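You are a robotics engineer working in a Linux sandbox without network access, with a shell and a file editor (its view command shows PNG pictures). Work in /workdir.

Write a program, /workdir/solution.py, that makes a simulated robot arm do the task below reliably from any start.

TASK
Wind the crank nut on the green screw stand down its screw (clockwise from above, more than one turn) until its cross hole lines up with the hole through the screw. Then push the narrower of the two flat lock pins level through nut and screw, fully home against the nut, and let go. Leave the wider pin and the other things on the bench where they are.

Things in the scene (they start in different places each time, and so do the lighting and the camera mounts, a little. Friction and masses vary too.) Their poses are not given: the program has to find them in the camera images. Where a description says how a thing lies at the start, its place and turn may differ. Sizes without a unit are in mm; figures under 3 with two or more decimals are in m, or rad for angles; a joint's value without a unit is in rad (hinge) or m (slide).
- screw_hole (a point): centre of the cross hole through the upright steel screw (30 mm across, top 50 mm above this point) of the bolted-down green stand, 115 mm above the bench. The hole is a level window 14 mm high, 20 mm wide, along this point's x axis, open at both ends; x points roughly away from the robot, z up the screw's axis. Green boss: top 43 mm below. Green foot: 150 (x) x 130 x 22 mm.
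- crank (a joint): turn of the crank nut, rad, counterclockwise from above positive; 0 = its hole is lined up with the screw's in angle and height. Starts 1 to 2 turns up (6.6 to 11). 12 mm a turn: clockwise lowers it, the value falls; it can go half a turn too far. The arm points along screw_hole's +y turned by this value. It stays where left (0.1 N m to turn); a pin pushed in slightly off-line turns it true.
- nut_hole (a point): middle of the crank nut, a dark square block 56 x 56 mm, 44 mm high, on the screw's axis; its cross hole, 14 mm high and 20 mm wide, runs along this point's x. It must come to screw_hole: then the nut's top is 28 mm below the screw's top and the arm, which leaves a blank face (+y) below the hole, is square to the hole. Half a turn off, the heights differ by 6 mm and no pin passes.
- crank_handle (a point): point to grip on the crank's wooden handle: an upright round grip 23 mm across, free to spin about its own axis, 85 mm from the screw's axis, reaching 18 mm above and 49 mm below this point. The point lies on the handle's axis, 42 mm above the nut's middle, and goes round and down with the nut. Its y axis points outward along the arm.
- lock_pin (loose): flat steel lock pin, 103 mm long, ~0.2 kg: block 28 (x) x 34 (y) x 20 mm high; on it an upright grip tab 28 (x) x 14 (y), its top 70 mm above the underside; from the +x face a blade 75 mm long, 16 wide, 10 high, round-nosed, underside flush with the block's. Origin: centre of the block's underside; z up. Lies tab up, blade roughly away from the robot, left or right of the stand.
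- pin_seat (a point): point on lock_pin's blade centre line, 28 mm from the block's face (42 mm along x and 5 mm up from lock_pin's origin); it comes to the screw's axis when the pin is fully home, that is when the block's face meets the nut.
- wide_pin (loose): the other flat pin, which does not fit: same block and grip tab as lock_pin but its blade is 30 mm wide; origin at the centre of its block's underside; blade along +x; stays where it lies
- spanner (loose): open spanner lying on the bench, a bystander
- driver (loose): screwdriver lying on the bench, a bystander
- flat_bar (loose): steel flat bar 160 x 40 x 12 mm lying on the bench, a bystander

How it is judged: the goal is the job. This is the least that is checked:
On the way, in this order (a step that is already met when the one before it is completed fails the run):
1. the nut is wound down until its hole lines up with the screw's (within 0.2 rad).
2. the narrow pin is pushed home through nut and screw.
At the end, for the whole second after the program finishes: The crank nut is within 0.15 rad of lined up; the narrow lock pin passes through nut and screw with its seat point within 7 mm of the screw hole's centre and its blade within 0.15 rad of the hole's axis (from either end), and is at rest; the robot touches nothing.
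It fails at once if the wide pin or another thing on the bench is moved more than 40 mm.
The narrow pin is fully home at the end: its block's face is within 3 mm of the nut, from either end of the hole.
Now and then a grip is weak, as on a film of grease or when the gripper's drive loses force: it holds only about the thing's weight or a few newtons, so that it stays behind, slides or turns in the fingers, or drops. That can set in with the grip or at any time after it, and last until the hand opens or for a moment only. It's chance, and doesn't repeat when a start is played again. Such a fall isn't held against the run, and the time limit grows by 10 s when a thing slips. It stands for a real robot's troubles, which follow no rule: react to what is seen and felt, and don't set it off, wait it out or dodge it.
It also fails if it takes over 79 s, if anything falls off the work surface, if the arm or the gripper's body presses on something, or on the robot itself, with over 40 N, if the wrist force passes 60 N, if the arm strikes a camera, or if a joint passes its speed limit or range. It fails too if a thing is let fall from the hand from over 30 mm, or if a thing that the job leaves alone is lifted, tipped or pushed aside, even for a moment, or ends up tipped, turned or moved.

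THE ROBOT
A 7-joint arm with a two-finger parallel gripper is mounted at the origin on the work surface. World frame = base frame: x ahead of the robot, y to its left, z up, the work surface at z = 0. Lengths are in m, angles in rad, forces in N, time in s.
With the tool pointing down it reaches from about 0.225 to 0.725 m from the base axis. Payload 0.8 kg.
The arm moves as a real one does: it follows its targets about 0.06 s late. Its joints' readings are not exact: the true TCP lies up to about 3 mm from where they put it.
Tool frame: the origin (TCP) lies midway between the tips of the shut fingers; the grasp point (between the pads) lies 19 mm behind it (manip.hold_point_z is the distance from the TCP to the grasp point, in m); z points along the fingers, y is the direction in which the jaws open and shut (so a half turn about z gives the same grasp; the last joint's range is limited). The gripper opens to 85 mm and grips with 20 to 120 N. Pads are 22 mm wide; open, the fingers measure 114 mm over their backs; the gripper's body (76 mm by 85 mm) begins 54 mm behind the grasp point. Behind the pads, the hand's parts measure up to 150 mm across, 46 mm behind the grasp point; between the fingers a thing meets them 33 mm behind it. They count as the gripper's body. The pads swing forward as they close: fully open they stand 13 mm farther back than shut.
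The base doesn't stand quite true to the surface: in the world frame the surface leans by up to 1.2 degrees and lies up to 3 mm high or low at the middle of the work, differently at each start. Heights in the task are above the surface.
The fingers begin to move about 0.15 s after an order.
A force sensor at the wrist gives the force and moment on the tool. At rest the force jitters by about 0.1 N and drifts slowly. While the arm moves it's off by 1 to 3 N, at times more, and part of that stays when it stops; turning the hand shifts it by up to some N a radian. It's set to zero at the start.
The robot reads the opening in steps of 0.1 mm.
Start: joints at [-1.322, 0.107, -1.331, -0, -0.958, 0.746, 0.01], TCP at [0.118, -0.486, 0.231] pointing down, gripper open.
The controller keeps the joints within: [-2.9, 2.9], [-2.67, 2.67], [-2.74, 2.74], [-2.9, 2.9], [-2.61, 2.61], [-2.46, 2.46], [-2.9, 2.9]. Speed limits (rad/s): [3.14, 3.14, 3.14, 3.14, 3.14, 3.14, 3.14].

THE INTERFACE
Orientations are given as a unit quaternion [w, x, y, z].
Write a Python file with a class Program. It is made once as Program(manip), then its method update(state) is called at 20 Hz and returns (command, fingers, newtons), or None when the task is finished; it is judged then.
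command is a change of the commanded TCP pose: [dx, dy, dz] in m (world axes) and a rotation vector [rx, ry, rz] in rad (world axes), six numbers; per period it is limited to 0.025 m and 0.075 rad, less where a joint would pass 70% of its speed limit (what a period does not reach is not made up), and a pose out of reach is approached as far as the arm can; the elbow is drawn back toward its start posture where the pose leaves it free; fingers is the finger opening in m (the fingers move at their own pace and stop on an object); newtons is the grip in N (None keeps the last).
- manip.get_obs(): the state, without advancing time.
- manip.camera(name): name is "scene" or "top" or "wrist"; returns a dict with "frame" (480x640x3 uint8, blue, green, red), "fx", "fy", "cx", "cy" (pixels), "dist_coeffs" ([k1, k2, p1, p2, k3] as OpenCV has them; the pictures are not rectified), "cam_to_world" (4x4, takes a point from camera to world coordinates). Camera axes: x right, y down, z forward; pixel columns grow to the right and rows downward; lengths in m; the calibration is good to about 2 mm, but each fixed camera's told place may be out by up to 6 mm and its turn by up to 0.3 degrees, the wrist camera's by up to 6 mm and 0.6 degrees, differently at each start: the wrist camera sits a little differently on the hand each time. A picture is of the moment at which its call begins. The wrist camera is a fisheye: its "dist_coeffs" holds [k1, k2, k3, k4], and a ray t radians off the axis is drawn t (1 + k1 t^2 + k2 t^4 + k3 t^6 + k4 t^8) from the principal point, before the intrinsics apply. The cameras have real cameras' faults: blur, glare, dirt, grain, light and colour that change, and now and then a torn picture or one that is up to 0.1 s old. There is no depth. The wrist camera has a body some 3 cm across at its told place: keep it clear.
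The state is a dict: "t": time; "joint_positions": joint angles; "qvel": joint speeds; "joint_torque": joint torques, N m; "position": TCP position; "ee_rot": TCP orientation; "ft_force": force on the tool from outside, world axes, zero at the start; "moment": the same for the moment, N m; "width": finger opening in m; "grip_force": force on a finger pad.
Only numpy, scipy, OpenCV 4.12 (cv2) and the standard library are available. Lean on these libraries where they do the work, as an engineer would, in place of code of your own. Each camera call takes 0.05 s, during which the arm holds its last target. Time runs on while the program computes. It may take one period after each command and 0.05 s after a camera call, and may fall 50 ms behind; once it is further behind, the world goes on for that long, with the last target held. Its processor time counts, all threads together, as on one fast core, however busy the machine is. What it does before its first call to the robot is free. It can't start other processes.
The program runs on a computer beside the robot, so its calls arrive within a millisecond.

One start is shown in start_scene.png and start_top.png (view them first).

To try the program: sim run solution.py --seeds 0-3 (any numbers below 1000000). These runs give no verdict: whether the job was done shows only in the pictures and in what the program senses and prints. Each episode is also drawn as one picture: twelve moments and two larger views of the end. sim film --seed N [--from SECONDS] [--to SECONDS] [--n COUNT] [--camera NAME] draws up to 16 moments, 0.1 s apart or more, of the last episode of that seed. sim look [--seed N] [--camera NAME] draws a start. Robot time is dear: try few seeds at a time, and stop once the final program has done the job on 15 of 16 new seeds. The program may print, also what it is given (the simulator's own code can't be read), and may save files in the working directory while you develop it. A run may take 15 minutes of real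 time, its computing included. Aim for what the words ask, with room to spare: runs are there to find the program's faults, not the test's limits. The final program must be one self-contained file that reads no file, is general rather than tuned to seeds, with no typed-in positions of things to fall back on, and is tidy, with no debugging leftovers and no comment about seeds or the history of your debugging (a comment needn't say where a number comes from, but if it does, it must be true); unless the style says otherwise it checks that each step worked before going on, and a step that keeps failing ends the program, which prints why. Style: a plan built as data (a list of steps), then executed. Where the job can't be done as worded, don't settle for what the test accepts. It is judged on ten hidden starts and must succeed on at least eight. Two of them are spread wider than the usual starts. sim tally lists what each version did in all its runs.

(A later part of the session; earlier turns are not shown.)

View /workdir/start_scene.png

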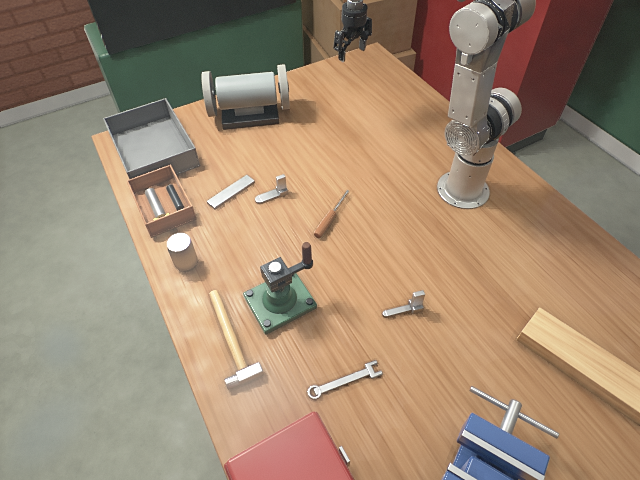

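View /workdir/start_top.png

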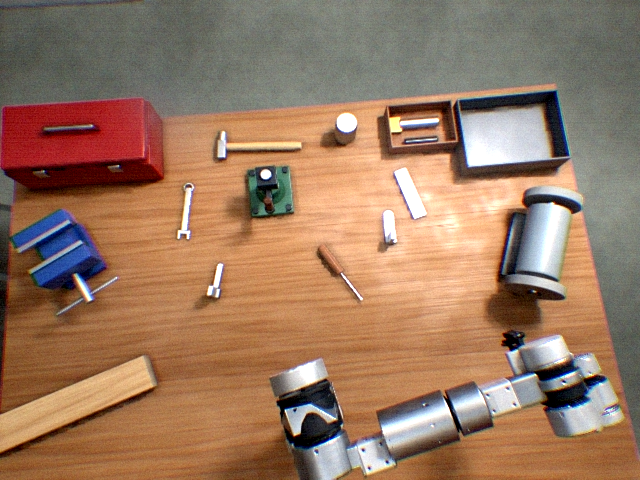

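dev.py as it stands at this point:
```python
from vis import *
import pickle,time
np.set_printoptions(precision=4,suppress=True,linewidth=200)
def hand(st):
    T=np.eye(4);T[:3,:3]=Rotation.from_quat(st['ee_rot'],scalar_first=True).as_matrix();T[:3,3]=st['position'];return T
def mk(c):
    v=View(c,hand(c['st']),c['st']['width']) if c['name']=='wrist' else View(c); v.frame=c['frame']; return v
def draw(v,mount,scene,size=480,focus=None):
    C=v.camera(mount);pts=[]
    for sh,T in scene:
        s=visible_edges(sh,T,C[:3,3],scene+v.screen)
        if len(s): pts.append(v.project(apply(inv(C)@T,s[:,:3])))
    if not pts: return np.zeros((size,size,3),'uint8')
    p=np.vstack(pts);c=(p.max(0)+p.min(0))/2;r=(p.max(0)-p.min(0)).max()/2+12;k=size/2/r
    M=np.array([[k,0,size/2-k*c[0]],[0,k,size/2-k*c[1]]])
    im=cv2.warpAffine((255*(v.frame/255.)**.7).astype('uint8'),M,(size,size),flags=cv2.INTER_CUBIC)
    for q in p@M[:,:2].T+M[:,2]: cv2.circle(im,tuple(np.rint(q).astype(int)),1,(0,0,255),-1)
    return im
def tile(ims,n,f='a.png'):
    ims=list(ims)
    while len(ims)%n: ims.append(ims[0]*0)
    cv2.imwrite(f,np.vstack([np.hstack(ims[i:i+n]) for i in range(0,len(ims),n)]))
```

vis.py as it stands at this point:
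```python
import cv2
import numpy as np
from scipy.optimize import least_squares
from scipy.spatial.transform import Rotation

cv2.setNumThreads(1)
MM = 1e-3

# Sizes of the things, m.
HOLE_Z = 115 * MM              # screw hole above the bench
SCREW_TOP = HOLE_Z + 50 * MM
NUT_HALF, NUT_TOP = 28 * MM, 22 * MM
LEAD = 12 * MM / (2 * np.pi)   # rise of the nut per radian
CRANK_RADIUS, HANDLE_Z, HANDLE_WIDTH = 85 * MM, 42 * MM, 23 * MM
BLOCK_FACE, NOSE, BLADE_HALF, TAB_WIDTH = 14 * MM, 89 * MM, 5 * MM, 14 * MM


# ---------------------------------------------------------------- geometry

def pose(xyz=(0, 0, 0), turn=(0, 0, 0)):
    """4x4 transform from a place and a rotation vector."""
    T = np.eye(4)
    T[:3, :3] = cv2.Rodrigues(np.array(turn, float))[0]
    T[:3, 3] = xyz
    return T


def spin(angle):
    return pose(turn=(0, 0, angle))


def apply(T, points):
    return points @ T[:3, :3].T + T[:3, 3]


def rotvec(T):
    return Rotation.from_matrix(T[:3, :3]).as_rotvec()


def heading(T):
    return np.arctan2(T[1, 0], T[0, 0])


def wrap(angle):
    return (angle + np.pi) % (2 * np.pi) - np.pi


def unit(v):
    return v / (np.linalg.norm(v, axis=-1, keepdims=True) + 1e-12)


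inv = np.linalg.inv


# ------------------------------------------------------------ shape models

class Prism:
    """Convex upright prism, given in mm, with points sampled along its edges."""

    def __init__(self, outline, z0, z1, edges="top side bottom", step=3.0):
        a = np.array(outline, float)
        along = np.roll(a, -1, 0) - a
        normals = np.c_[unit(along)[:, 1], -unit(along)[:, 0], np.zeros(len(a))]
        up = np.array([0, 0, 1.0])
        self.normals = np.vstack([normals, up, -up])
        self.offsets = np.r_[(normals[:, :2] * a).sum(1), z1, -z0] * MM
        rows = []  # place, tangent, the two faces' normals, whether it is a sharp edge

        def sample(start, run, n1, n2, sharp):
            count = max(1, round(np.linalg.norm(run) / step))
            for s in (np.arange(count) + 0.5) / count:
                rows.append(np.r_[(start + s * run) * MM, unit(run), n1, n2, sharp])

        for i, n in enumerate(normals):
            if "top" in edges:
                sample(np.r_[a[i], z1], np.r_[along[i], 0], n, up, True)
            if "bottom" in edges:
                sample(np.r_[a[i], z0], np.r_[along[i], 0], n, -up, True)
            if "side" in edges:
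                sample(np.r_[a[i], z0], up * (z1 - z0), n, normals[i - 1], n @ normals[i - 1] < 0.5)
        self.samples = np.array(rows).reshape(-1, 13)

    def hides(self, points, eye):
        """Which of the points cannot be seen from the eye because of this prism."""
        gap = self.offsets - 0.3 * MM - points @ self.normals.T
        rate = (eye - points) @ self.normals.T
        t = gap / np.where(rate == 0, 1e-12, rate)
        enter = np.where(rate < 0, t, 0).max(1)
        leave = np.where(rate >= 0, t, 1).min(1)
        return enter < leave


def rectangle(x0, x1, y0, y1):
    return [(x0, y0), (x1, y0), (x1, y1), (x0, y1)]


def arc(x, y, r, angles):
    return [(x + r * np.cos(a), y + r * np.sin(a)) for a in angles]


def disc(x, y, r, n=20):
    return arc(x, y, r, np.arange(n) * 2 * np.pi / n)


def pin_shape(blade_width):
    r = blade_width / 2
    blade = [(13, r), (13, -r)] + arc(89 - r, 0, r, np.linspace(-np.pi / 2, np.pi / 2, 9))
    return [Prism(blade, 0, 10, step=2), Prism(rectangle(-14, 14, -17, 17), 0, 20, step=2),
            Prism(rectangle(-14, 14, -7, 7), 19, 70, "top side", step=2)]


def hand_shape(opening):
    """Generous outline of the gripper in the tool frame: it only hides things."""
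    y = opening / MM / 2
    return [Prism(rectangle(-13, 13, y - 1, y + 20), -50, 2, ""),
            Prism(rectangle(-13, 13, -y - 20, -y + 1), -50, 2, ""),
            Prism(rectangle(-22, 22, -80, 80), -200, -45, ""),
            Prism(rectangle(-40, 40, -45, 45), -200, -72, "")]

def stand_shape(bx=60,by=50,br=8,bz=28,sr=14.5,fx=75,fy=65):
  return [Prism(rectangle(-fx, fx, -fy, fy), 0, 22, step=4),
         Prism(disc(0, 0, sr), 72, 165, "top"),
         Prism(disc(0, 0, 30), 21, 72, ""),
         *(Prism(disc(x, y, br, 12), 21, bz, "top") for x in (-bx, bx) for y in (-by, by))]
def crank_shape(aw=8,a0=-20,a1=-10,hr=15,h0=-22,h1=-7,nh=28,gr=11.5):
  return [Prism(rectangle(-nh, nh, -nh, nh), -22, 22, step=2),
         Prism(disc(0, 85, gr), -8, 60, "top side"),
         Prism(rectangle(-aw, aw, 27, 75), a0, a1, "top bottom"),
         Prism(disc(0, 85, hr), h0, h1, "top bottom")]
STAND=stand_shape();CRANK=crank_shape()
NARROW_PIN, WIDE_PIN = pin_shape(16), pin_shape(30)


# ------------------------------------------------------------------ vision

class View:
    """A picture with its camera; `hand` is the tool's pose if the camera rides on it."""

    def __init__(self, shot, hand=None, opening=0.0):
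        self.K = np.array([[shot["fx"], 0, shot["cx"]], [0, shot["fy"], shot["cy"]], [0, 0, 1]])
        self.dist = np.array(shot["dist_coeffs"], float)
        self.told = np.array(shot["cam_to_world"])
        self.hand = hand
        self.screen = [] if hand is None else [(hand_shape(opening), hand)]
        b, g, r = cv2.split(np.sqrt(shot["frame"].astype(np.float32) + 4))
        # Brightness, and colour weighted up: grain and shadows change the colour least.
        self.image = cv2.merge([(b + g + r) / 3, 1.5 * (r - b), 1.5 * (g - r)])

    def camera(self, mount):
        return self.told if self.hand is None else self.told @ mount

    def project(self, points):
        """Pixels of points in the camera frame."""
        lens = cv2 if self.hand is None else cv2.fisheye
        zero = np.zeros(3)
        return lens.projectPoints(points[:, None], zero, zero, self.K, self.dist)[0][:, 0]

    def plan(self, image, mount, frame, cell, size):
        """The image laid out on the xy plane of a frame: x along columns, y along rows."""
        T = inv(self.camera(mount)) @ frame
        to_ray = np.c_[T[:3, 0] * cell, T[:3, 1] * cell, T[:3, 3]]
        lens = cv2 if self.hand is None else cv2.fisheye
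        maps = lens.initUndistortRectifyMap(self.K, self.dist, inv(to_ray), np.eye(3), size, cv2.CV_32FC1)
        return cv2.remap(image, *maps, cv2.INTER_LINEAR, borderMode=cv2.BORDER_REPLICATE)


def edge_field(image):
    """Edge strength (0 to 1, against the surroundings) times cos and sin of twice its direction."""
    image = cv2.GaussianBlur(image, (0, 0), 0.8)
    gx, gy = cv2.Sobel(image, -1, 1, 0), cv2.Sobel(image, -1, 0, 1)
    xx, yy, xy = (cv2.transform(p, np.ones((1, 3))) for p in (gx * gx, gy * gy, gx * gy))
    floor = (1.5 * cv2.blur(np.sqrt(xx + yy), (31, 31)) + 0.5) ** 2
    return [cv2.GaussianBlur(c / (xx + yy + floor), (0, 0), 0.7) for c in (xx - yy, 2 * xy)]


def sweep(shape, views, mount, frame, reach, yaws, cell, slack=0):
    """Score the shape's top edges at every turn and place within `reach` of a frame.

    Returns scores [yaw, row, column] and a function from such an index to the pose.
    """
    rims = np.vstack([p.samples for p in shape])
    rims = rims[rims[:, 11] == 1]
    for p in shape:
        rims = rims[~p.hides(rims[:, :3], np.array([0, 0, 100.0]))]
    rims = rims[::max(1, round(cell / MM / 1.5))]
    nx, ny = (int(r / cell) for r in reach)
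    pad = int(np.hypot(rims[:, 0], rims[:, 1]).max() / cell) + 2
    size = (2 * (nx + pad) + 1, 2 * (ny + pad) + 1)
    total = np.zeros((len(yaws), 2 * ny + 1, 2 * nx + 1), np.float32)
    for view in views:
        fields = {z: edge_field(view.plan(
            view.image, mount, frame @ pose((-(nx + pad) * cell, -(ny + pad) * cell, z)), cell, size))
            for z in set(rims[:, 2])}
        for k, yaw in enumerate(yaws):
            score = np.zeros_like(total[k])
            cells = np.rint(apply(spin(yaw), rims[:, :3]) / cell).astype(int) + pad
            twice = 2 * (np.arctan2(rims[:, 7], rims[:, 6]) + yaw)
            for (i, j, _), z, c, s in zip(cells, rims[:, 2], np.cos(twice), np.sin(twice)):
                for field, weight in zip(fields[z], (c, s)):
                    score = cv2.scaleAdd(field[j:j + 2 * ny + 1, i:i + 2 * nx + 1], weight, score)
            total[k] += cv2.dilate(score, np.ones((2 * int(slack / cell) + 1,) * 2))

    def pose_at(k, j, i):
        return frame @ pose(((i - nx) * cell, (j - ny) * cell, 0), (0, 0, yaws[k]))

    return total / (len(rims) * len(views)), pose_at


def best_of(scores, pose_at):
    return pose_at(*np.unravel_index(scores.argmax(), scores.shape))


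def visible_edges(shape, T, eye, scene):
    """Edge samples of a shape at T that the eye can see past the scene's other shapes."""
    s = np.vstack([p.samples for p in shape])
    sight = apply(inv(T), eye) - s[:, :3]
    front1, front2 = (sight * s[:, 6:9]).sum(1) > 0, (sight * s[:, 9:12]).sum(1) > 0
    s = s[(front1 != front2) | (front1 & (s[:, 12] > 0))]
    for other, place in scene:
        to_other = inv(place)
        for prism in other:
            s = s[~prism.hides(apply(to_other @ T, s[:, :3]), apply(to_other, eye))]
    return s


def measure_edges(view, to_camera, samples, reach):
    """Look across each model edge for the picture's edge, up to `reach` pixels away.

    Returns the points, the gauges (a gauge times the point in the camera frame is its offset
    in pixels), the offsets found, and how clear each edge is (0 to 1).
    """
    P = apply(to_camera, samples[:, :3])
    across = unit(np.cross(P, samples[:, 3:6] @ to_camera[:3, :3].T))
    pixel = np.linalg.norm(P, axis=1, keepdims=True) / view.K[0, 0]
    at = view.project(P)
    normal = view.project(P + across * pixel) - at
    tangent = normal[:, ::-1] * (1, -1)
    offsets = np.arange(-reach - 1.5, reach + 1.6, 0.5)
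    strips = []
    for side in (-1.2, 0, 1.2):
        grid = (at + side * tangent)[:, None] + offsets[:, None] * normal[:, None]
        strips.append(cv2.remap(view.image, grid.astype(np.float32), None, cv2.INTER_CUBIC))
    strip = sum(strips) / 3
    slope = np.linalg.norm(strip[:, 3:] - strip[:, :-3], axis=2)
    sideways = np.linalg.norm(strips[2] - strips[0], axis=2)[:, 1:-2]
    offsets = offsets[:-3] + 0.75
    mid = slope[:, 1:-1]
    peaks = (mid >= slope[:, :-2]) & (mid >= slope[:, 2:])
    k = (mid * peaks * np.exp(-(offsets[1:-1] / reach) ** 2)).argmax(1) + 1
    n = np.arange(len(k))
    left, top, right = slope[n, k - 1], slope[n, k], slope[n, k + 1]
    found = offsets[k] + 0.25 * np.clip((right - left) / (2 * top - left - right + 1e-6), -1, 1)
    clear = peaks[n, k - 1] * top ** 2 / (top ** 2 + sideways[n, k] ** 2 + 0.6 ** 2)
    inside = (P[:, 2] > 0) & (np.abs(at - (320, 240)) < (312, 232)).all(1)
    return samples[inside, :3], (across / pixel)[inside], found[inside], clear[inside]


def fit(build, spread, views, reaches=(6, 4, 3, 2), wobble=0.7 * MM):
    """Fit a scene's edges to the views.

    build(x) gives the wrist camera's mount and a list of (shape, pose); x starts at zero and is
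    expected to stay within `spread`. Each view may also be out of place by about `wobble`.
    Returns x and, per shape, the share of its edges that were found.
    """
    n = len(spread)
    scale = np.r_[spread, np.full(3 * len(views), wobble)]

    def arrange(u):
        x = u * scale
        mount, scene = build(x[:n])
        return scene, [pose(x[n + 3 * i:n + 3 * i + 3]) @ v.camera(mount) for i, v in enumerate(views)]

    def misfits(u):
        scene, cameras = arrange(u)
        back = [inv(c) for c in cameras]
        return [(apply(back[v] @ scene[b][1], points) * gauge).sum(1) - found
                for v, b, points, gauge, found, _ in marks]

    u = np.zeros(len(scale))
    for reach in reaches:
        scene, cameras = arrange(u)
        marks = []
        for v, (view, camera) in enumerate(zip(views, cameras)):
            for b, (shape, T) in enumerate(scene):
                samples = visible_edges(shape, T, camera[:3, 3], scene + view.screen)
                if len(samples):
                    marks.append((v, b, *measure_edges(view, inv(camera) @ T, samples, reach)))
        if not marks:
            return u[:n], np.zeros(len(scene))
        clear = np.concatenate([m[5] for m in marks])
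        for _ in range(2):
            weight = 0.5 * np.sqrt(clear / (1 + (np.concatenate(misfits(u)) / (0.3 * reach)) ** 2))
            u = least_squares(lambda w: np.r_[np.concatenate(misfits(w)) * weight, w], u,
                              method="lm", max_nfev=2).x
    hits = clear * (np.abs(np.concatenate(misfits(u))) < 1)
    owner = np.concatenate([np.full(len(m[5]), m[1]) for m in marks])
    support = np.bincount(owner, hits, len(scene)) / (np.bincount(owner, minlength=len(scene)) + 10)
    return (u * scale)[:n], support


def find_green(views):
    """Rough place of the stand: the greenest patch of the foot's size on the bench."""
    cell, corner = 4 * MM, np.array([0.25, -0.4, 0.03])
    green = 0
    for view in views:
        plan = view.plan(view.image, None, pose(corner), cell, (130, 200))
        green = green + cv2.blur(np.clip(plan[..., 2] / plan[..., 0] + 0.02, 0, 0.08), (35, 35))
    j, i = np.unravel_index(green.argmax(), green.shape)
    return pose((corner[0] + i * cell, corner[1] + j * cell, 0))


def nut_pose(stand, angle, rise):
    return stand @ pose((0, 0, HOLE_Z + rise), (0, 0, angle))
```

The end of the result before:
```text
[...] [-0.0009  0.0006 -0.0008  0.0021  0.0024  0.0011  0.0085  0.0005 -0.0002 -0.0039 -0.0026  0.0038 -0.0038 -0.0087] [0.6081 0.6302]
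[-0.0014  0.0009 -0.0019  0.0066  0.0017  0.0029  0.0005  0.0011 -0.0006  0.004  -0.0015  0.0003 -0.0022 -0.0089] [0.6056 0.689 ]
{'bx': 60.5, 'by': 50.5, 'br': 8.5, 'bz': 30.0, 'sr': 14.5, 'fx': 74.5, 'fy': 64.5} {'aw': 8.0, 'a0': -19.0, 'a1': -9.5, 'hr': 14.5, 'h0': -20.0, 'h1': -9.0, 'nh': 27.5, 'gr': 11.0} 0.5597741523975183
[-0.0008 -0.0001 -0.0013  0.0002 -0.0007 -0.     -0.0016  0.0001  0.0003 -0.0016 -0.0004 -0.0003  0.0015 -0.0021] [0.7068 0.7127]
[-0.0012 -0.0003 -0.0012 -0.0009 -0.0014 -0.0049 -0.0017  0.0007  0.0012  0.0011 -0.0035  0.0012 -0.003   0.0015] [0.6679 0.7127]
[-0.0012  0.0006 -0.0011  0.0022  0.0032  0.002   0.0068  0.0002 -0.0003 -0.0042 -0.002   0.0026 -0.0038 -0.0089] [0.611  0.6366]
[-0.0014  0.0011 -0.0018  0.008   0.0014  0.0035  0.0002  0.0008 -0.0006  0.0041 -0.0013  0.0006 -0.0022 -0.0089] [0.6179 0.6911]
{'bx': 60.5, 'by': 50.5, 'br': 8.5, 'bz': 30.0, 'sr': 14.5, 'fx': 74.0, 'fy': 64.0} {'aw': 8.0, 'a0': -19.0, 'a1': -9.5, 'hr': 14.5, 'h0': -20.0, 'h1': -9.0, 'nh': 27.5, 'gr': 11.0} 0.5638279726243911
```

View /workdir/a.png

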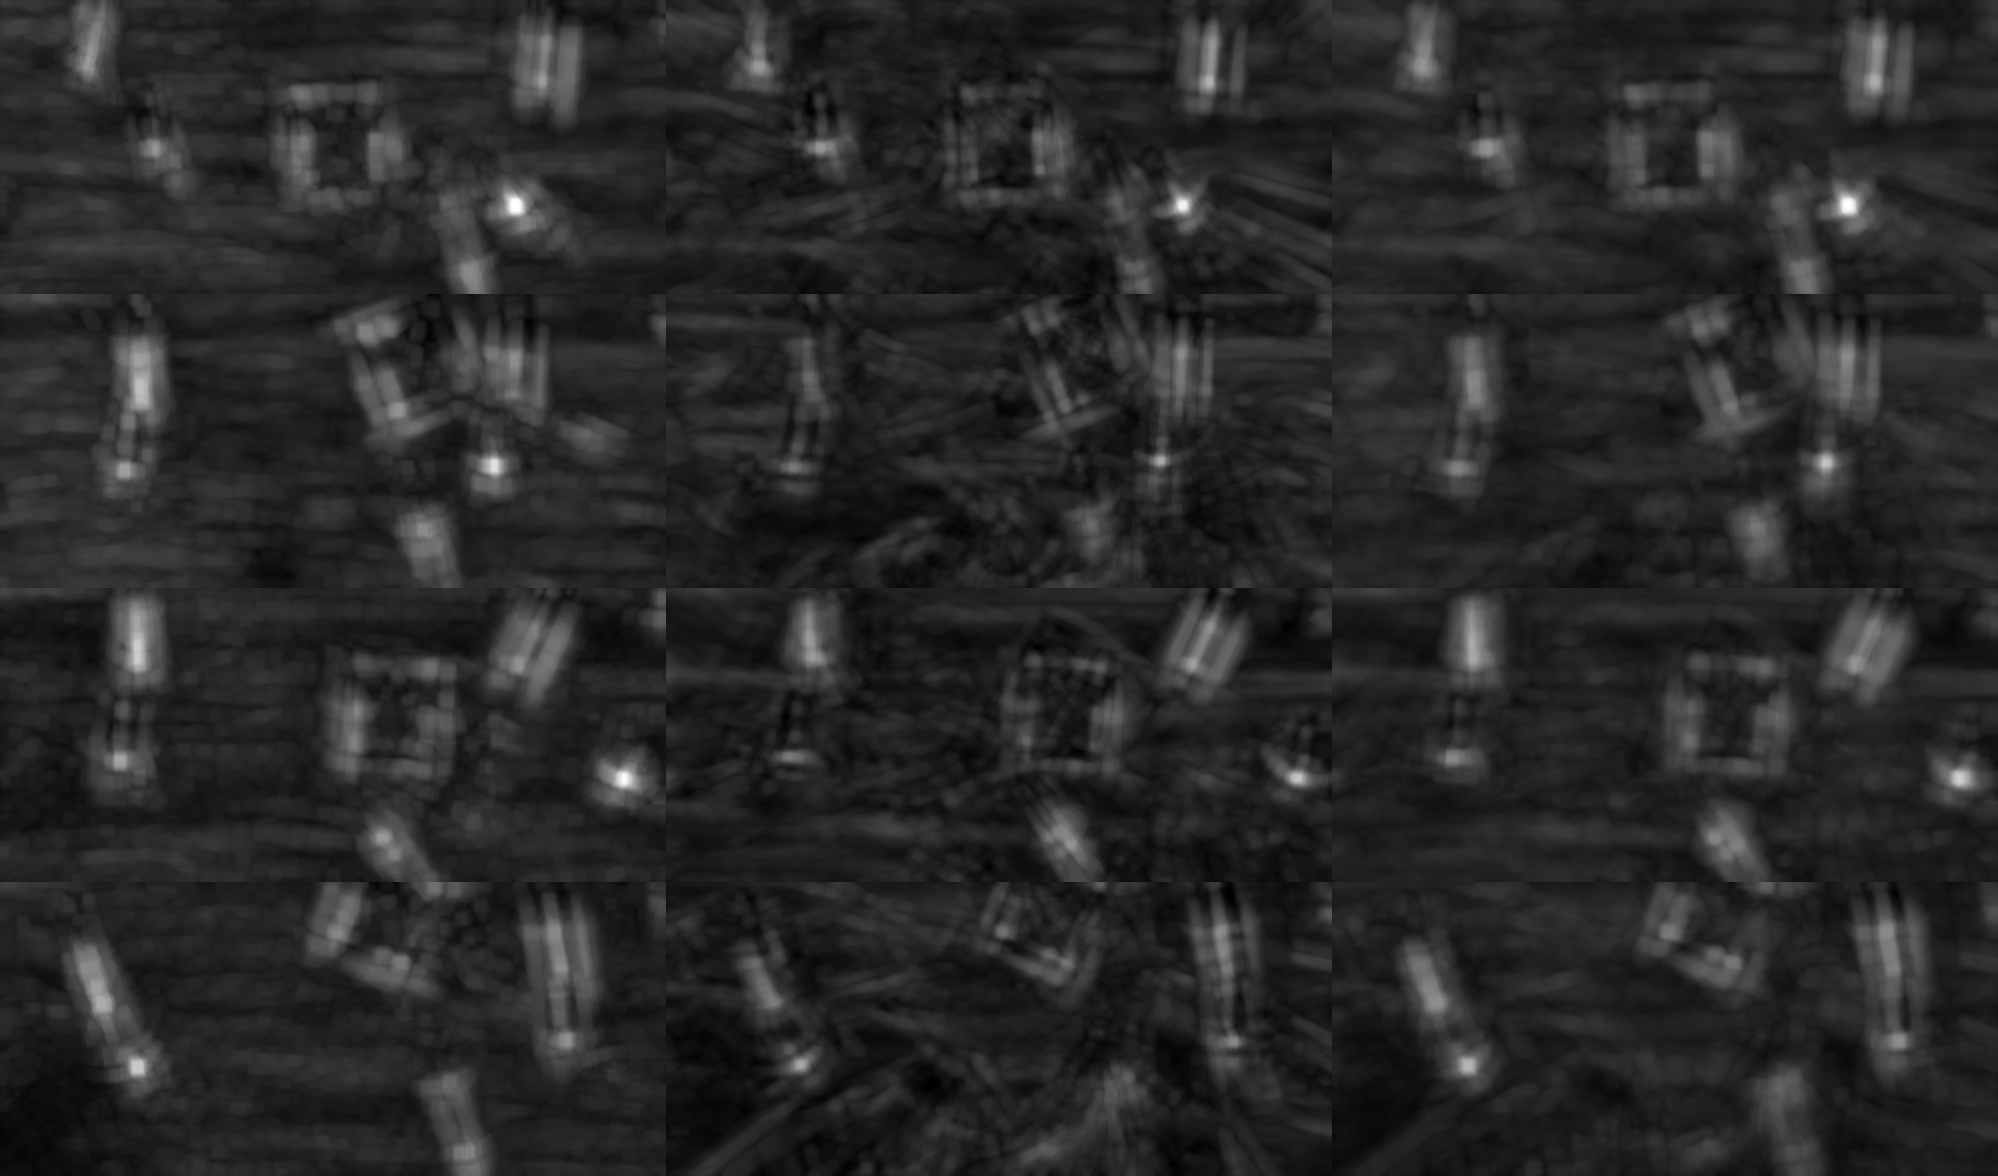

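```bash
cd /workdir; cat > kin.py <<'E'
from dev import *
Q=[];T=[]
for k in range(4):
    for st,c in pickle.load(open(f'data/p1_{k}.pkl','rb'))[1][::4]: Q.append(st['joint_positions']);T.append(hand(st))
Q=np.array(Q);T=np.array(T)
def fk(p,Q):
    R=Rotation.identity(len(Q));t=np.zeros((len(Q),3))
    for j in range(7):
        w=unit(p[j*6:j*6+3]);c=p[j*6+3:j*6+6];r=Rotation.from_rotvec(Q[:,j:j+1]*w)
        t=t+R.apply(c-r.apply(c));R=R*r
    return R*Rotation.from_rotvec(p[42:45]),t+R.apply(p[45:48])
RT=Rotation.from_matrix(T[:,:3,:3])
def f(p):
    R,t=fk(p,Q);return np.r_[(t-T[:,:3,3]).ravel(),.3*(R*RT.inv()).as_rotvec().ravel(),1e-5*p]
rng=np.random.default_rng(0);best=None
for i in range(12):
    p=rng.normal(size=48)*.3;p[:6]=[0,0,1,0,0,0]
    r=least_squares(f,p,max_nfev=80)
    if best is None or r.cost<best.cost: best=r
    if r.cost<1e-6:break
p=best.x;print(best.cost)
for j in range(7):
    w=unit(p[j*6:j*6+3]);c=p[j*6+3:j*6+6];print(w,c-w*(w@c))
print(p[42:]);np.save('kin.npy',p)
for pitch in (0,-.2,-.35):
  for z in (.04,.14,.25):
    q=Q[20].copy();o=[]
    for x in np.arange(.5,.9,.01):
        Rd=Rotation.from_euler('y',pitch)*Rotation.from_euler('x',np.pi);q0=q.copy()
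        def g(q):
            R,t=fk(p,q[None]);return np.r_[t[0]-[x,0,z],.3*(R*Rd.inv()).as_rotvec()[0],1e-4*(q-q0),.01*q[3]]
        r=least_squares(g,q);q=r.x
        if abs(r.fun[:6]).max()>5e-4:break
        o=(round(x,2),q.round(2))
    print(pitch,z,o)
E
OMP_NUM_THREADS=1 python3 kin.py
```

```text
7.191273607660571e-10
[-0. -0.  1.] [-0.  0. -0.]
[0. 1. 0.] [-0.     -0.      0.2798]
[-0. -1.  0.] [-0.      0.      0.5799]
[ 0. -0.  1.] [-0.      0.0055  0.    ]
[-0. -1.  0.] [0.     0.     0.9724]
[ 0.  1. -0.] [0.     0.     1.0888]
[0. 0. 1.] [-0.     -0.0051  0.    ]
[ 0.      0.      3.1416  0.     -0.005   1.4026]
0 0.04 (np.float64(0.8), array([ 0.01,  1.38, -0.1 , -0.  , -0.27,  1.4 ,  0.01]))
0 0.14 (np.float64(0.79), array([ 0.01,  1.35, -0.  , -0.  , -0.04,  1.76,  0.01]))
0 0.25 (np.float64(0.75), array([ 0.01,  1.11, -0.08, -0.  , -0.33,  1.62,  0.01]))
-0.2 0.04 (np.float64(0.86), array([ 0.01,  1.35, -0.15, -0.  , -0.3 ,  1.14,  0.01]))
-0.2 0.14 (np.float64(0.85), array([ 0.01,  1.28, -0.07, -0.  , -0.23,  1.36,  0.01]))
-0.2 0.25 (np.float64(0.82), array([ 0.01,  1.17, -0.04, -0.  , -0.18,  1.55,  0.01]))
-0.35 0.04 (np.float64(0.89), array([ 0.01,  1.25, -0.29, -0.  , -0.47,  0.78,  0.01]))
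-0.35 0.14 (np.float64(0.89), array([ 0.01,  1.21, -0.18, -0.  , -0.34,  1.06,  0.01]))
-0.35 0.25 (np.float64(0.87), array([ 0.01,  1.18, -0.05, -0.  , -0.16,  1.4 ,  0.01]))
```

```bash
cd /workdir; python3 - <<'E'
s=open('vis.py').read()
a=s.index('def stand_shape');b=s.index('NARROW_PIN, WIDE_PIN')
s=s[:a]+'''
# The outlines as they show in pictures, where rounded edges take a little off the sizes.
STAND = [Prism(rectangle(-74.5, 74.5, -64.5, 64.5), 0, 22, step=4),    # foot
         Prism(disc(0, 0, 14.5), 72, 165, "top"),                      # screw
         Prism(disc(0, 0, 30), 21, 72, ""),                            # boss
         *(Prism(disc(x, y, 8.5, 12), 21, 30, "top")                   # bolts
           for x in (-60.5, 60.5) for y in (-50.5, 50.5))]
CRANK = [Prism(rectangle(-27.7, 27.7, -27.7, 27.7), -22, 22, step=2),  # nut
         Prism(rectangle(-27.7, 27.7, -10, 10), -7, 7),                # its hole
         Prism(disc(0, 85, 11), -9, 58, "top side"),                   # handle
         Prism(rectangle(-8, 8, 27, 75), -19, -9.5, "top bottom"),     # arm
         Prism(disc(0, 85, 14.5), -20, -9, "top bottom")]              # hub
'''+s[b:]
open('vis.py','w').write(s)
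E
cat > ctl.py <<'E'


def locate_crank(views, mount, stand, expected, calibrate=False):
    """Fit stand and crank; returns the mount, the stand's pose and the crank's value."""
    turns = np.arange(0, 2 * np.pi, 0.05)
    scores, _ = sweep(CRANK, views, mount, nut_pose(stand, 0, expected * LEAD),
                      (7 * MM, 7 * MM), turns, 2.2 * MM, 3 * MM)
    angle = turns[scores.max((1, 2)).argmax()]
    guess = expected + wrap(angle - expected)

    def build(x):
        place = stand @ pose(x[:3], x[3:6])
        return (mount @ pose(x[8:11], x[11:14]),
                [(STAND, place), (CRANK, nut_pose(place, guess + x[6], guess * LEAD + x[7]))])

    if calibrate:
        spread = [.01, .01, .005, .012, .012, .05, .1, .01, .004, .004, .004, .007, .007, .007]
    else:
        spread = [.002, .002, .002, .003, .003, .005, .1, .01, .0005, .0005, .0005, .001, .001, .001]
    x, support = fit(build, spread, views, (8, 6, 4, 3, 2, 2))
    if support.min() < SEEN:
        raise Failed("the stand and its crank cannot be made out")
    mount, scene = build(x)
    # The angle gives the value within a turn; the nut's height says which turn it is.
    value = guess + x[6] + 2 * np.pi * round((x[7] / LEAD - x[6]) / (2 * np.pi))
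    return mount, scene[0][1], value


def fit_pin(shape, guess, views, mount, spread, others=(), reaches=(6, 4, 3, 2)):
    """Fit one pin near a guess; returns its pose and the share of its edges found."""
    x, support = fit(lambda x: (mount, [(shape, guess @ pose(x[:3], x[3:])), *others]),
                     spread, views, reaches)
    return guess @ pose(x[:3], x[3:]), support[0]


def pin_candidates(views, mount, bench, yaws, count=4):
    """The places on the bench that look most like the narrow pin, best first."""
    middle = bench @ spin(-heading(bench)) @ pose((0.46 - bench[0, 3], -bench[1, 3], 0))
    scores, pose_at = sweep(NARROW_PIN, views, mount, middle, (0.24, 0.54), yaws, 3 * MM, 6 * MM)
    found = []
    for _ in range(count):
        k, j, i = np.unravel_index(scores.argmax(), scores.shape)
        found.append(pose_at(k, j, i))
        scores[:, max(0, j - 15):j + 15, max(0, i - 15):i + 15] = 0
    return found


# ------------------------------------------------------------------ motion

class Failed(Exception):
    """A step did not do what it should."""


def tool(xyz, yaw=0.0, lean=0.0):
    """Tool pose pointing down, camera toward `yaw`, the wrist leaning away from it by `lean`."""
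    return pose(xyz, (0, 0, yaw)) @ pose(turn=(0, -lean, 0)) @ pose(turn=(np.pi, 0, 0))


def difference(target, source):
    return np.r_[target[:3, 3] - source[:3, 3], rotvec(target @ inv(source))]


def moved(T, change):
    result = pose(turn=np.r_[change, 0, 0, 0][3:6]) @ T
    result[:3, 3] = T[:3, 3] + change[:3]
    return result


class Arm:
    """Motions, as generators that yield one command a period."""

    def __init__(self, manip):
        self.manip = manip
        self.opening, self.newtons = 0.085, 40.0
        self.holding = None  # width of the thing in the fingers
        self.goal = None

    def sense(self, state):
        self.state = state
        self.pose = pose(state["position"])
        self.pose[:3, :3] = Rotation.from_quat(state["ee_rot"], scalar_first=True).as_matrix()
        self.force = np.array(state["ft_force"])
        if self.goal is None:
            self.goal = self.pose

    def step(self, goal=None, trim=0.0):
        """One period toward a new goal; `trim` corrects the command but not the goal."""
        goal = self.goal if goal is None else goal
        command = difference(goal, self.goal) + trim
        self.goal = goal
        yield command, self.opening, self.newtons
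        if self.holding and abs(self.state["width"] - self.holding) > 4 * MM:
            self.holding = None
            raise Failed("it slipped out of the fingers")

    def wait(self, seconds):
        for _ in range(round(seconds / PERIOD)):
            yield from self.step()

    def tare(self):
        total = 0
        for _ in range(3):
            yield from self.step()
            total = total + self.force
        return total / 3

    def move(self, target, speed=0.35, limit=20.0):
        """Straight, smooth move; fails if the force changes by more than `limit`."""
        start, change, bias = self.goal, difference(target, self.goal), self.force
        distance, angle = np.linalg.norm(change[:3]), np.linalg.norm(change[3:])
        seconds = max(1.57 * distance / speed, 1.57 * angle / 1.35, np.sqrt(3.5 * distance), 0.2)
        for s in np.linspace(0, np.pi, int(seconds / PERIOD) + 2)[1:]:
            yield from self.step(moved(start, change * (1 - np.cos(s)) / 2))
            if np.linalg.norm(self.force - bias) > limit:
                yield from self.step(moved(self.goal, difference(self.pose, self.goal)[:3].clip(-.014, .014)))
                raise Failed("the hand ran into something")

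    def settle(self, tolerance=0.4 * MM):
        """Take out what is left between the goal and the measured pose."""
        yield from self.wait(0.2)
        close = 0
        for _ in range(30):
            error = difference(self.goal, self.pose)
            close = close + 1 if np.linalg.norm(error * (1, 1, 1, .1, .1, .1)) < tolerance else 0
            if close == 2:
                return
            yield from self.step(trim=np.clip(0.25 * error, -0.01, 0.01))
        if np.linalg.norm(error[:3]) > 3 * MM:
            raise Failed("the arm does not reach its goal")

    def close_on(self, width, newtons):
        """Shut the fingers, giving way sideways, and check what is between them."""
        bias = yield from self.tare()
        self.opening, self.newtons = 0.0, newtons
        jaws, widths = self.goal[:3, 1], []
        for _ in range(40):
            push = give((self.force - bias) @ jaws, 1.0)
            yield from self.step(moved(self.goal, jaws * push))
            widths.append(self.state["width"])
            if len(widths) > 7 and np.ptp(widths[-4:]) < 0.25 * MM and push == 0:
                break
        if abs(widths[-1] - width) > 3 * MM:
            raise Failed(f"the fingers closed to {widths[-1] / MM:.1f} mm")
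        self.holding = width

    def open(self, opening):
        self.holding, self.opening = None, opening
        for _ in range(30):
            yield from self.step()
            if self.state["width"] > opening - 4 * MM:
                return

    def picture(self, name):
        """The median of three pictures, which drops grain and a torn or late one."""
        self.sense(self.manip.get_obs())
        shots = [self.manip.camera(name) for _ in range(3)]
        a, b, c = (shot["frame"] for shot in shots)
        shot = dict(shots[1], frame=np.maximum(np.minimum(a, b), np.minimum(np.maximum(a, b), c)))
        return View(shot, self.pose, self.state["width"]) if name == "wrist" else View(shot)

    def look(self, target=None):
        """Wrist picture from a pose, taken once the arm is still."""
        if target is not None:
            yield from self.move(target)
            yield from self.wait(0.2)
        for _ in range(10):
            before = self.pose
            yield from self.step()
            if np.linalg.norm(difference(self.pose, before)[:3]) < 0.25 * MM:
                break
        return self.picture("wrist")


def give(force, deadband):
    """How far to give way to a force in one period."""
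    return np.clip(COMPLIANCE * (force - np.clip(force, -deadband, deadband)), -MM, MM)


# --------------------------------------------------------------------- job

Step = namedtuple("Step", "action recover resume", defaults=(None, None))


class Program:
    def __init__(self, manip):
        self.arm = Arm(manip)
        self.to_tcp = pose((0, 0, manip.hold_point_z))
        self.grasp = tool((-2 * MM, 0, 48 * MM), lean=0.3) @ self.to_tcp  # tool in the pin's frame
        self.mount = np.eye(4)  # the wrist camera's true pose in its told one
        self.candidates = []
        # After a failure: recover, then carry on from `resume` (by default the same step).
        self.plan = [
            Step(self.survey),
            Step(self.grip_handle, self.leave_handle, self.check_crank),
            Step(self.wind, self.leave_handle, self.check_crank),
            Step(self.leave_handle),
            Step(self.check_crank, None, self.grip_handle),
            Step(self.find_pin),
            Step(self.pick_pin, self.put_back, self.find_pin),
            Step(self.aim_pin, self.put_back, self.find_pin),
            Step(self.gauge_height, self.put_back, self.find_pin),
            Step(self.insert_pin, self.withdraw, self.aim_pin),
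            Step(self.leave_pin),
            Step(self.check_pin),
        ]
        self.commands = self.execute()

    def update(self, state):
        self.arm.sense(state)
        return next(self.commands, None)

    def execute(self):
        actions = [step.action for step in self.plan]
        failures = Counter()
        index = 0
        while index < len(self.plan):
            step = self.plan[index]
            try:
                yield from step.action()
                self.report(f"{step.action.__name__}: done")
                index += 1
            except Failed as why:
                self.report(f"{step.action.__name__} failed: {why}")
                failures[index] += 1
                try:
                    if step.recover:
                        yield from step.recover()
                except Failed as trouble:
                    self.report(f"{step.recover.__name__} failed: {trouble}")
                if failures[index] == TRIES:
                    self.report(f"giving up: {step.action.__name__} keeps failing")
                    return
                index = actions.index(step.resume or step.action)

    def report(self, text):
        print(f"{self.arm.state['t']:5.1f} s  {text}")

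    # The crank

    def survey(self):
        """Find the stand and the crank, and how the wrist camera sits on the hand."""
        self.views = [self.arm.picture(name) for name in ("top", "scene")]
        rough = find_green(self.views)
        rough = rough @ spin(np.arctan2(rough[1, 3], rough[0, 3]))
        views = []
        for place, yaw, lean in SURVEY_VIEWS:
            views.append((yield from self.arm.look(rough @ tool(place, yaw, lean))))
        self.views += views
        stand = best_of(*sweep(STAND, views, self.mount, rough, (0.04, 0.04),
                               np.arange(-1, 1, 0.04), 2 * MM, 4 * MM))
        self.mount, self.stand, self.crank = locate_crank(views, self.mount, stand, 3 * np.pi, True)
        self.report(f"the crank is {self.crank:.2f} rad up")

    def on_handle(self, value, lift=0.0):
        """Tool pose on the handle. The handle spins freely, so the hand keeps one heading."""
        x, y = self.stand[:2, 3]
        lean = np.clip(3 * (np.hypot(x, y) + CRANK_RADIUS - 0.68), 0, 0.3)
        point = apply(nut_pose(np.eye(4), value, value * LEAD), np.array([0, CRANK_RADIUS, HANDLE_Z + lift]))
        return self.stand @ tool(point, np.arctan2(y, x) - heading(self.stand), lean) @ self.to_tcp

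    def grip_handle(self):
        arm = self.arm
        arm.opening = 55 * MM
        yield from arm.move(self.on_handle(self.crank, 0.07))
        yield from arm.settle(1 * MM)
        yield from arm.move(self.on_handle(self.crank), 0.12, 10)
        yield from arm.wait(0.2)
        self.bias = yield from arm.tare()
        yield from arm.close_on(HANDLE_WIDTH, 40)

    def wind(self):
        """Lead the handle round its helix, giving way to whatever force does not turn it."""
        arm = self.arm
        offset = difference(arm.goal, self.on_handle(self.crank))[:3]
        rate = 0.0
        while self.crank != 0:
            left = abs(self.crank)
            rate = min(rate + WIND_ACCELERATION * PERIOD, WIND_RATE, np.sqrt(WIND_ACCELERATION * left))
            self.crank -= np.sign(self.crank) * min(rate * PERIOD, left)
            force = arm.force - self.bias
            if np.linalg.norm(force) > 30:
                raise Failed("the crank is stuck")
            outward, up = nut_pose(self.stand, self.crank, 0)[:3, 1:3].T
            offset = offset + outward * give(force @ outward, 1.5) + up * give(force @ up, 2.0)
            yield from arm.step(moved(self.on_handle(self.crank), offset))
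        yield from arm.wait(0.3)

    def leave_handle(self):
        yield from self.arm.open(50 * MM)
        yield from self.arm.move(moved(self.arm.goal, self.stand[:3, 2] * 0.075))

    def check_crank(self):
        self.arm.opening = 0.085
        views = []
        for place, yaw, lean in CRANK_VIEWS:
            views.append((yield from self.arm.look(self.stand @ tool(place, yaw, lean))))
        self.mount, self.stand, self.crank = locate_crank(views, self.mount, self.stand, self.crank)
        self.report(f"the crank is at {self.crank:.3f} rad")
        if abs(self.crank) > 0.05:
            raise Failed("the holes are not lined up")

    # The pin

    def travel(self, target):
        """Go to a pose with the empty hand, over the top of the stand."""
        for T in (self.arm.goal, target):
            high = T.copy()
            high[2, 3] = max(T[2, 3], CLEAR_Z)
            if not np.allclose(high, self.arm.goal):
                yield from self.arm.move(high)
        if target[2, 3] < CLEAR_Z:
            yield from self.arm.move(target)

    def find_pin(self):
        """Take a close look at the likeliest place: is it the narrow pin, and just where?"""
        arm = self.arm
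        if not self.candidates:
            self.candidates = pin_candidates(self.views, self.mount, self.stand, np.arange(-1.4, 1.41, 0.1))
        guess = self.candidates.pop(0)
        arm.opening = 0.085
        yield from self.travel(guess @ tool((-0.05, 0, CLEAR_Z), 0, 0.1))
        views = [(yield from arm.look()), (yield from arm.look(guess @ tool((-0.01, 0, 0.11), 0, 0.3)))]
        fits = []
        for shape in (NARROW_PIN, WIDE_PIN):
            near = best_of(*sweep(shape, views, self.mount, guess, (0.03, 0.03),
                                  np.arange(-0.4, 0.41, 0.05), 1.5 * MM))
            fits.append(fit_pin(shape, near, views, self.mount, [.005, .005, .004, .004, .004, .05]))
        (self.pin, narrow), (_, wide) = fits
        self.report(f"edges found: {narrow:.2f} as the narrow pin, {wide:.2f} as the wide one")
        if narrow < max(SEEN, wide):
            raise Failed("this is not the narrow pin")

    def pick_pin(self):
        arm = self.arm
        arm.opening = 45 * MM
        yield from arm.move(self.pin @ pose((0, 0, 0.055)) @ self.grasp)
        yield from arm.settle(0.7 * MM)
        yield from arm.move(self.pin @ self.grasp, 0.12, 8)
        yield from arm.settle()
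        yield from arm.close_on(TAB_WIDTH, 100)
        self.held = inv(self.grasp)  # the pin in the tool's frame
        self.picked_at = arm.goal
        yield from arm.move(moved(arm.goal, self.stand[:3, 2] * 0.055))

    def in_hole(self, depth, rise=0.0):
        """Pose of the pin in line with the hole, its nose `depth` past the nut's face."""
        return self.hole @ pose((depth - NUT_HALF - NOSE, 0, rise - BLADE_HALF))

    def aim_pin(self):
        """Bring the pin before the nut and measure both in one picture."""
        arm = self.arm
        self.hole = nut_pose(self.stand, 0, 0)
        target = self.in_hole(-STANDOFF, 0.032) @ inv(self.held)
        ahead = max(apply(inv(target @ self.held), (arm.goal @ self.held)[:3, 3])[0], 0)
        if ahead > 0.02:
            yield from arm.move(moved(arm.goal, -self.stand[:3, 0] * ahead))
        yield from arm.move(target)
        yield from arm.settle()
        view = yield from arm.look()
        pivot = view.hand @ inv(self.to_tcp)

        def build(x):
            stand = self.stand @ pose(x[:3])
            pin = pivot @ pose(x[4:7], x[7:10]) @ self.to_tcp @ self.held
            return self.mount, [(STAND, stand), (CRANK, nut_pose(stand, self.crank + x[3], 0)), (NARROW_PIN, pin)]

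        x, support = fit(build, [.002, .002, .002, .03, .003, .002, .002, .005, .03, .01], [view])
        print(x.round(4), support)
        scene = build(x)[1]
        if support[2] < SEEN:
            raise Failed("the pin has shifted in the fingers")
        self.held = inv(view.hand) @ scene[2][1]
        self.hole = nut_pose(scene[0][1], (self.crank + x[3]) / 2, 0)

    def gauge_height(self):
        """Touch the top of the nut with the blade's nose: the hole is a known way below."""
        arm = self.arm
        top = NUT_TOP + BLADE_HALF
        yield from arm.move(self.in_hole(8 * MM, top + 5 * MM) @ inv(self.held), 0.1, 6)
        yield from arm.wait(0.15)
        bias = yield from arm.tare()
        up = self.hole[:3, 2]
        for _ in range(25):
            yield from arm.step(moved(arm.goal, -up * 0.45 * MM))
            if (arm.force - bias) @ up > 1.5:
                break
        else:
            raise Failed("the blade does not meet the nut's top")
        nose = apply(inv(self.hole) @ arm.pose @ self.held, np.array([NOSE - 4 * MM, 0, 0]))
        print("tap", (nose[2] - NUT_TOP) / MM, arm.force - bias)
        self.hole = self.hole @ pose((0, 0, nose[2] - NUT_TOP))
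        yield from arm.move(self.in_hole(-6 * MM, top + 5 * MM) @ inv(self.held))

    def insert_pin(self):
        """Push the pin along the hole, giving way across it, until the block meets the nut."""
        arm = self.arm
        yield from arm.move(self.in_hole(-6 * MM) @ inv(self.held), 0.15, 8)
        yield from arm.settle()
        bias = yield from arm.tare()
        along, side, up = self.hole[:3, :3].T
        home = NOSE - BLOCK_FACE
        for _ in range(160):
            depth = apply(inv(self.hole) @ arm.pose @ self.held, np.array([NOSE, 0, 0]))[0] + NUT_HALF
            force = arm.force - bias
            resistance = -force @ along
            if resistance > (4 if depth < 6 * MM else 8) or depth > home + 5 * MM:
                break
            speed = 0.045 if 6 * MM < depth < home - 9 * MM and resistance < 3 else 0.015
            yield from arm.step(moved(arm.goal, along * speed * PERIOD + side * give(force @ side, 1.0)
                                      + up * give(force @ up, 1.0)))
        self.report(f"the push ended {depth / MM:.1f} mm in, at {resistance:.1f} N")
        if depth < home / 2:
            raise Failed("the blade is blocked")
        yield from arm.step(moved(arm.goal, along * (difference(arm.pose, arm.goal)[:3] @ along) * 0.7))

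    def withdraw(self):
        here = apply(inv(self.in_hole(-STANDOFF)), (self.arm.goal @ self.held)[:3, 3])
        yield from self.arm.move(moved(self.arm.goal, -self.hole[:3, 0] * here[0]), 0.08)

    def put_back(self):
        arm = self.arm
        self.candidates.insert(0, self.pin)
        if arm.holding:
            yield from arm.move(moved(self.picked_at, self.stand[:3, 2] * 0.08))
            yield from arm.move(self.picked_at, 0.06, 10)
        yield from arm.open(45 * MM)

    def leave_pin(self):
        yield from self.arm.open(40 * MM)
        yield from self.arm.move(moved(self.arm.goal, self.stand[:3, 2] * 0.06), 0.2)

    def check_pin(self):
        self.arm.opening = 0.085
        view = yield from self.arm.look(self.hole @ tool((-0.10, 0, 0.10), 0, 0.1))
        home = self.in_hole(NOSE - BLOCK_FACE)
        others = [(STAND, self.stand), (CRANK, nut_pose(self.stand, 0, 0))]
        pin, support = fit_pin(NARROW_PIN, home, [view], self.mount, [.005, .002, .002, .02, .04, .03], others)
        print(difference(inv(home) @ pin, np.eye(4)), support)
E
cat > head.py <<'E'
"""Wind the crank nut down to its screw's cross hole, then lock it with the narrow pin."""
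from collections import Counter, namedtuple

E
python3 - <<'E'
s=open('/workdir/vis.py').read()
s=s.replace('''

# ---------------------------------------------------------------- geometry''','''
PERIOD = 0.05
TRIES = 4                      # failures of one step that end the program
SEEN = 0.35                    # share of a thing's edges that must be found
COMPLIANCE = 0.04 * MM         # given way per newton and period
WIND_RATE, WIND_ACCELERATION = 1.6, 4.0
CLEAR_Z = 0.22                 # TCP height that passes over the wound-down crank
STANDOFF = 12 * MM             # from the blade's nose to the nut before the push

# Tool poses to look from, in the stand's frame: place, yaw, lean.
SURVEY_VIEWS = [((-0.06, -0.08, 0.25), -0.6, 0), ((-0.16, 0, 0.24), 0, 0.25), ((-0.06, 0.08, 0.25), 0.6, 0)]
CRANK_VIEWS = [((-0.06, 0.06, 0.23), 0, 0), ((-0.13, 0, 0.22), 0, 0.25)]


# ---------------------------------------------------------------- geometry''')
open('/workdir/solution.py','w').write(open('/workdir/head.py').read()+s+open('/workdir/ctl.py').read())
E
cat > hook.py <<'E'


import pickle as _pk, os as _os
_LOG=[];_FITS=[];_VIEWS=[]
_vi=View.__init__
def _vinit(s,shot,hand=None,opening=0.0):
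    _vi(s,shot,hand,opening); s.idx=len(_VIEWS); _VIEWS.append((shot,hand,opening))
View.__init__=_vinit
_fit=fit
def fit(build,spread,views,*a,**k):
    x,sup=_fit(build,spread,views,*a,**k); m,sc=build(x)
    nm={id(STAND):'STAND',id(CRANK):'CRANK',id(NARROW_PIN):'NARROW_PIN',id(WIDE_PIN):'WIDE_PIN'}
    _FITS.append((_LOG[-1][0]['t'] if _LOG else 0,[v.idx for v in views],m,[(nm[id(s)],T) for s,T in sc],x,sup)); return x,sup
_P=Program
class Program(_P):
    def report(s,text):
        _P.report(s,text); s.notes=getattr(s,'notes',[])+[(s.arm.state['t'],text)]; s.save()
    def save(s):
        if not hasattr(s,'tag'):
            s.tag='%04d'%(int(abs(_VIEWS[0][0]['cam_to_world'][0,3])*1e7)%10000); print('tag',s.tag)
        if s.notes[-1][1].startswith(('check_pin','giving')) or s.arm.state['t']>68: s.dump()
    def dump(s): _pk.dump((_VIEWS,_FITS,_LOG,s.notes),open(f'data/r_{s.tag}.pkl','wb'))
    def update(s,st):
        try: c=_P.update(s,st)
        except Exception: s.dump(); raise
        _LOG.append((st,c,s.arm.goal))
        if np.linalg.norm(st['ft_force'])>35 or c is None: s.dump()
        return c
E
cat > go.sh <<'E'
cat solution.py hook.py $2 > devrun.py; sim run devrun.py --seeds $1
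E
cat > ins.py <<'E'
import solution as S, pickle,sys,cv2,numpy as np
from solution import *
np.set_printoptions(precision=4,suppress=True,linewidth=200)
exec(open('dev.py').read().split('def draw')[1].join(['def draw','']))
def load(tag):
    V,F,L,N=pickle.load(open(f'data/r_{tag}.pkl','rb'));W=[]
    for sh,h,o in V: v=View(sh,h,o);v.frame=sh['frame'];W.append(v)
    return W,F,L,N
if __name__=='__main__':
  ims=[]
  for tag in sys.argv[1:]:
    W,F,L,N=load(tag)
    for t,idx,m,sc,x,sup in F:
        print(round(t,1),[n for n,_ in sc],x,sup)
        if sc[0][0]=='WIDE_PIN':continue
        im=draw(W[idx[-1]],m,[(getattr(S,n),T) for n,T in sc],384);cv2.putText(im,f'{tag} {t:.1f}',(5,20),0,.6,(255,0,0),2);ims.append(im)
  tile(ims,5)
E
sh go.sh 2-3
```

```text
seed 2: ran (40.31 s, 1.46 s of it while the program computed)
  peaks (forces smoothed over 0.04 s; joint_speed as a share of its limit): {'wrist_N': 8.53, 'joint_speed': 0.4}
  printed:
      5.5 s  the crank is 7.46 rad up
    tag 9887
      5.5 s  survey: done
      9.9 s  grip_handle: done
     15.3 s  wind: done
     16.2 s  leave_handle: done
     18.3 s  the crank is at 0.003 rad
     18.3 s  check_crank: done
     22.6 s  edges found: 0.69 as the narrow pin, 0.42 as the wide one
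     22.6 s  find_pin: done
     27.5 s  pick_pin: done
    [-0.0001  0.0001  0.001   0.0017 -0.0018 -0.0001  0.0001  0.0016  0.0249
     -0.0003] [0.75372109 0.63633322 0.62849008]
     30.5 s  aim_pin: done
    tap 0.7693353625216683 [-0.98056734  0.78777748  2.45480251]
     32.3 s  gauge_height: done
     37.2 s  the push ended 74.4 mm in, at 8.6 N
     37.3 s  insert_pin: done
     38.1 s  leave_pin: done
    [-0.00180882 -0.00162403 -0.00093598 -0.01943003  0.007213   -0.00110217] 0.5827071210063399
     38.9 s  check_pin: done
seed 3: ran (38.28 s, 1.43 s of it while the program computed)
  peaks (forces smoothed over 0.04 s; joint_speed as a share of its limit): {'wrist_N': 9.57, 'joint_speed': 0.57}
  printed:
      5.7 s  the crank is 7.01 rad up
    tag 3145
      5.7 s  survey: done
      9.9 s  grip_handle: done
     15.1 s  wind: done
     16.0 s  leave_handle: done
     18.0 s  the crank is at 0.014 rad
     18.0 s  check_crank: done
     22.4 s  edges found: 0.68 as the narrow pin, 0.53 as the wide one
     22.4 s  find_pin: done
     26.0 s  pick_pin: done
    [-0.     -0.0002  0.0001  0.0056  0.0002  0.0001 -0.0013  0.001   0.0194
     -0.0008] [0.74886214 0.64458747 0.54621517]
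     28.6 s  aim_pin: done
    tap -0.20898830195578352 [-0.10394801 -0.12728361  2.13464993]
     30.4 s  gauge_height: done
     35.2 s  the push ended 73.6 mm in, at 9.0 N
     35.2 s  insert_pin: done
     36.1 s  leave_pin: done
    [-0.00110628 -0.00015327 -0.00063948 -0.01021094  0.00831118 -0.0003199 ] 0.5116677772826873
     36.8 s  check_pin: done
seed 2 drawn, picture: /workdir/pics/film_8_2.png
seed 3 drawn, picture: /workdir/pics/film_8_3.png
2 run
```

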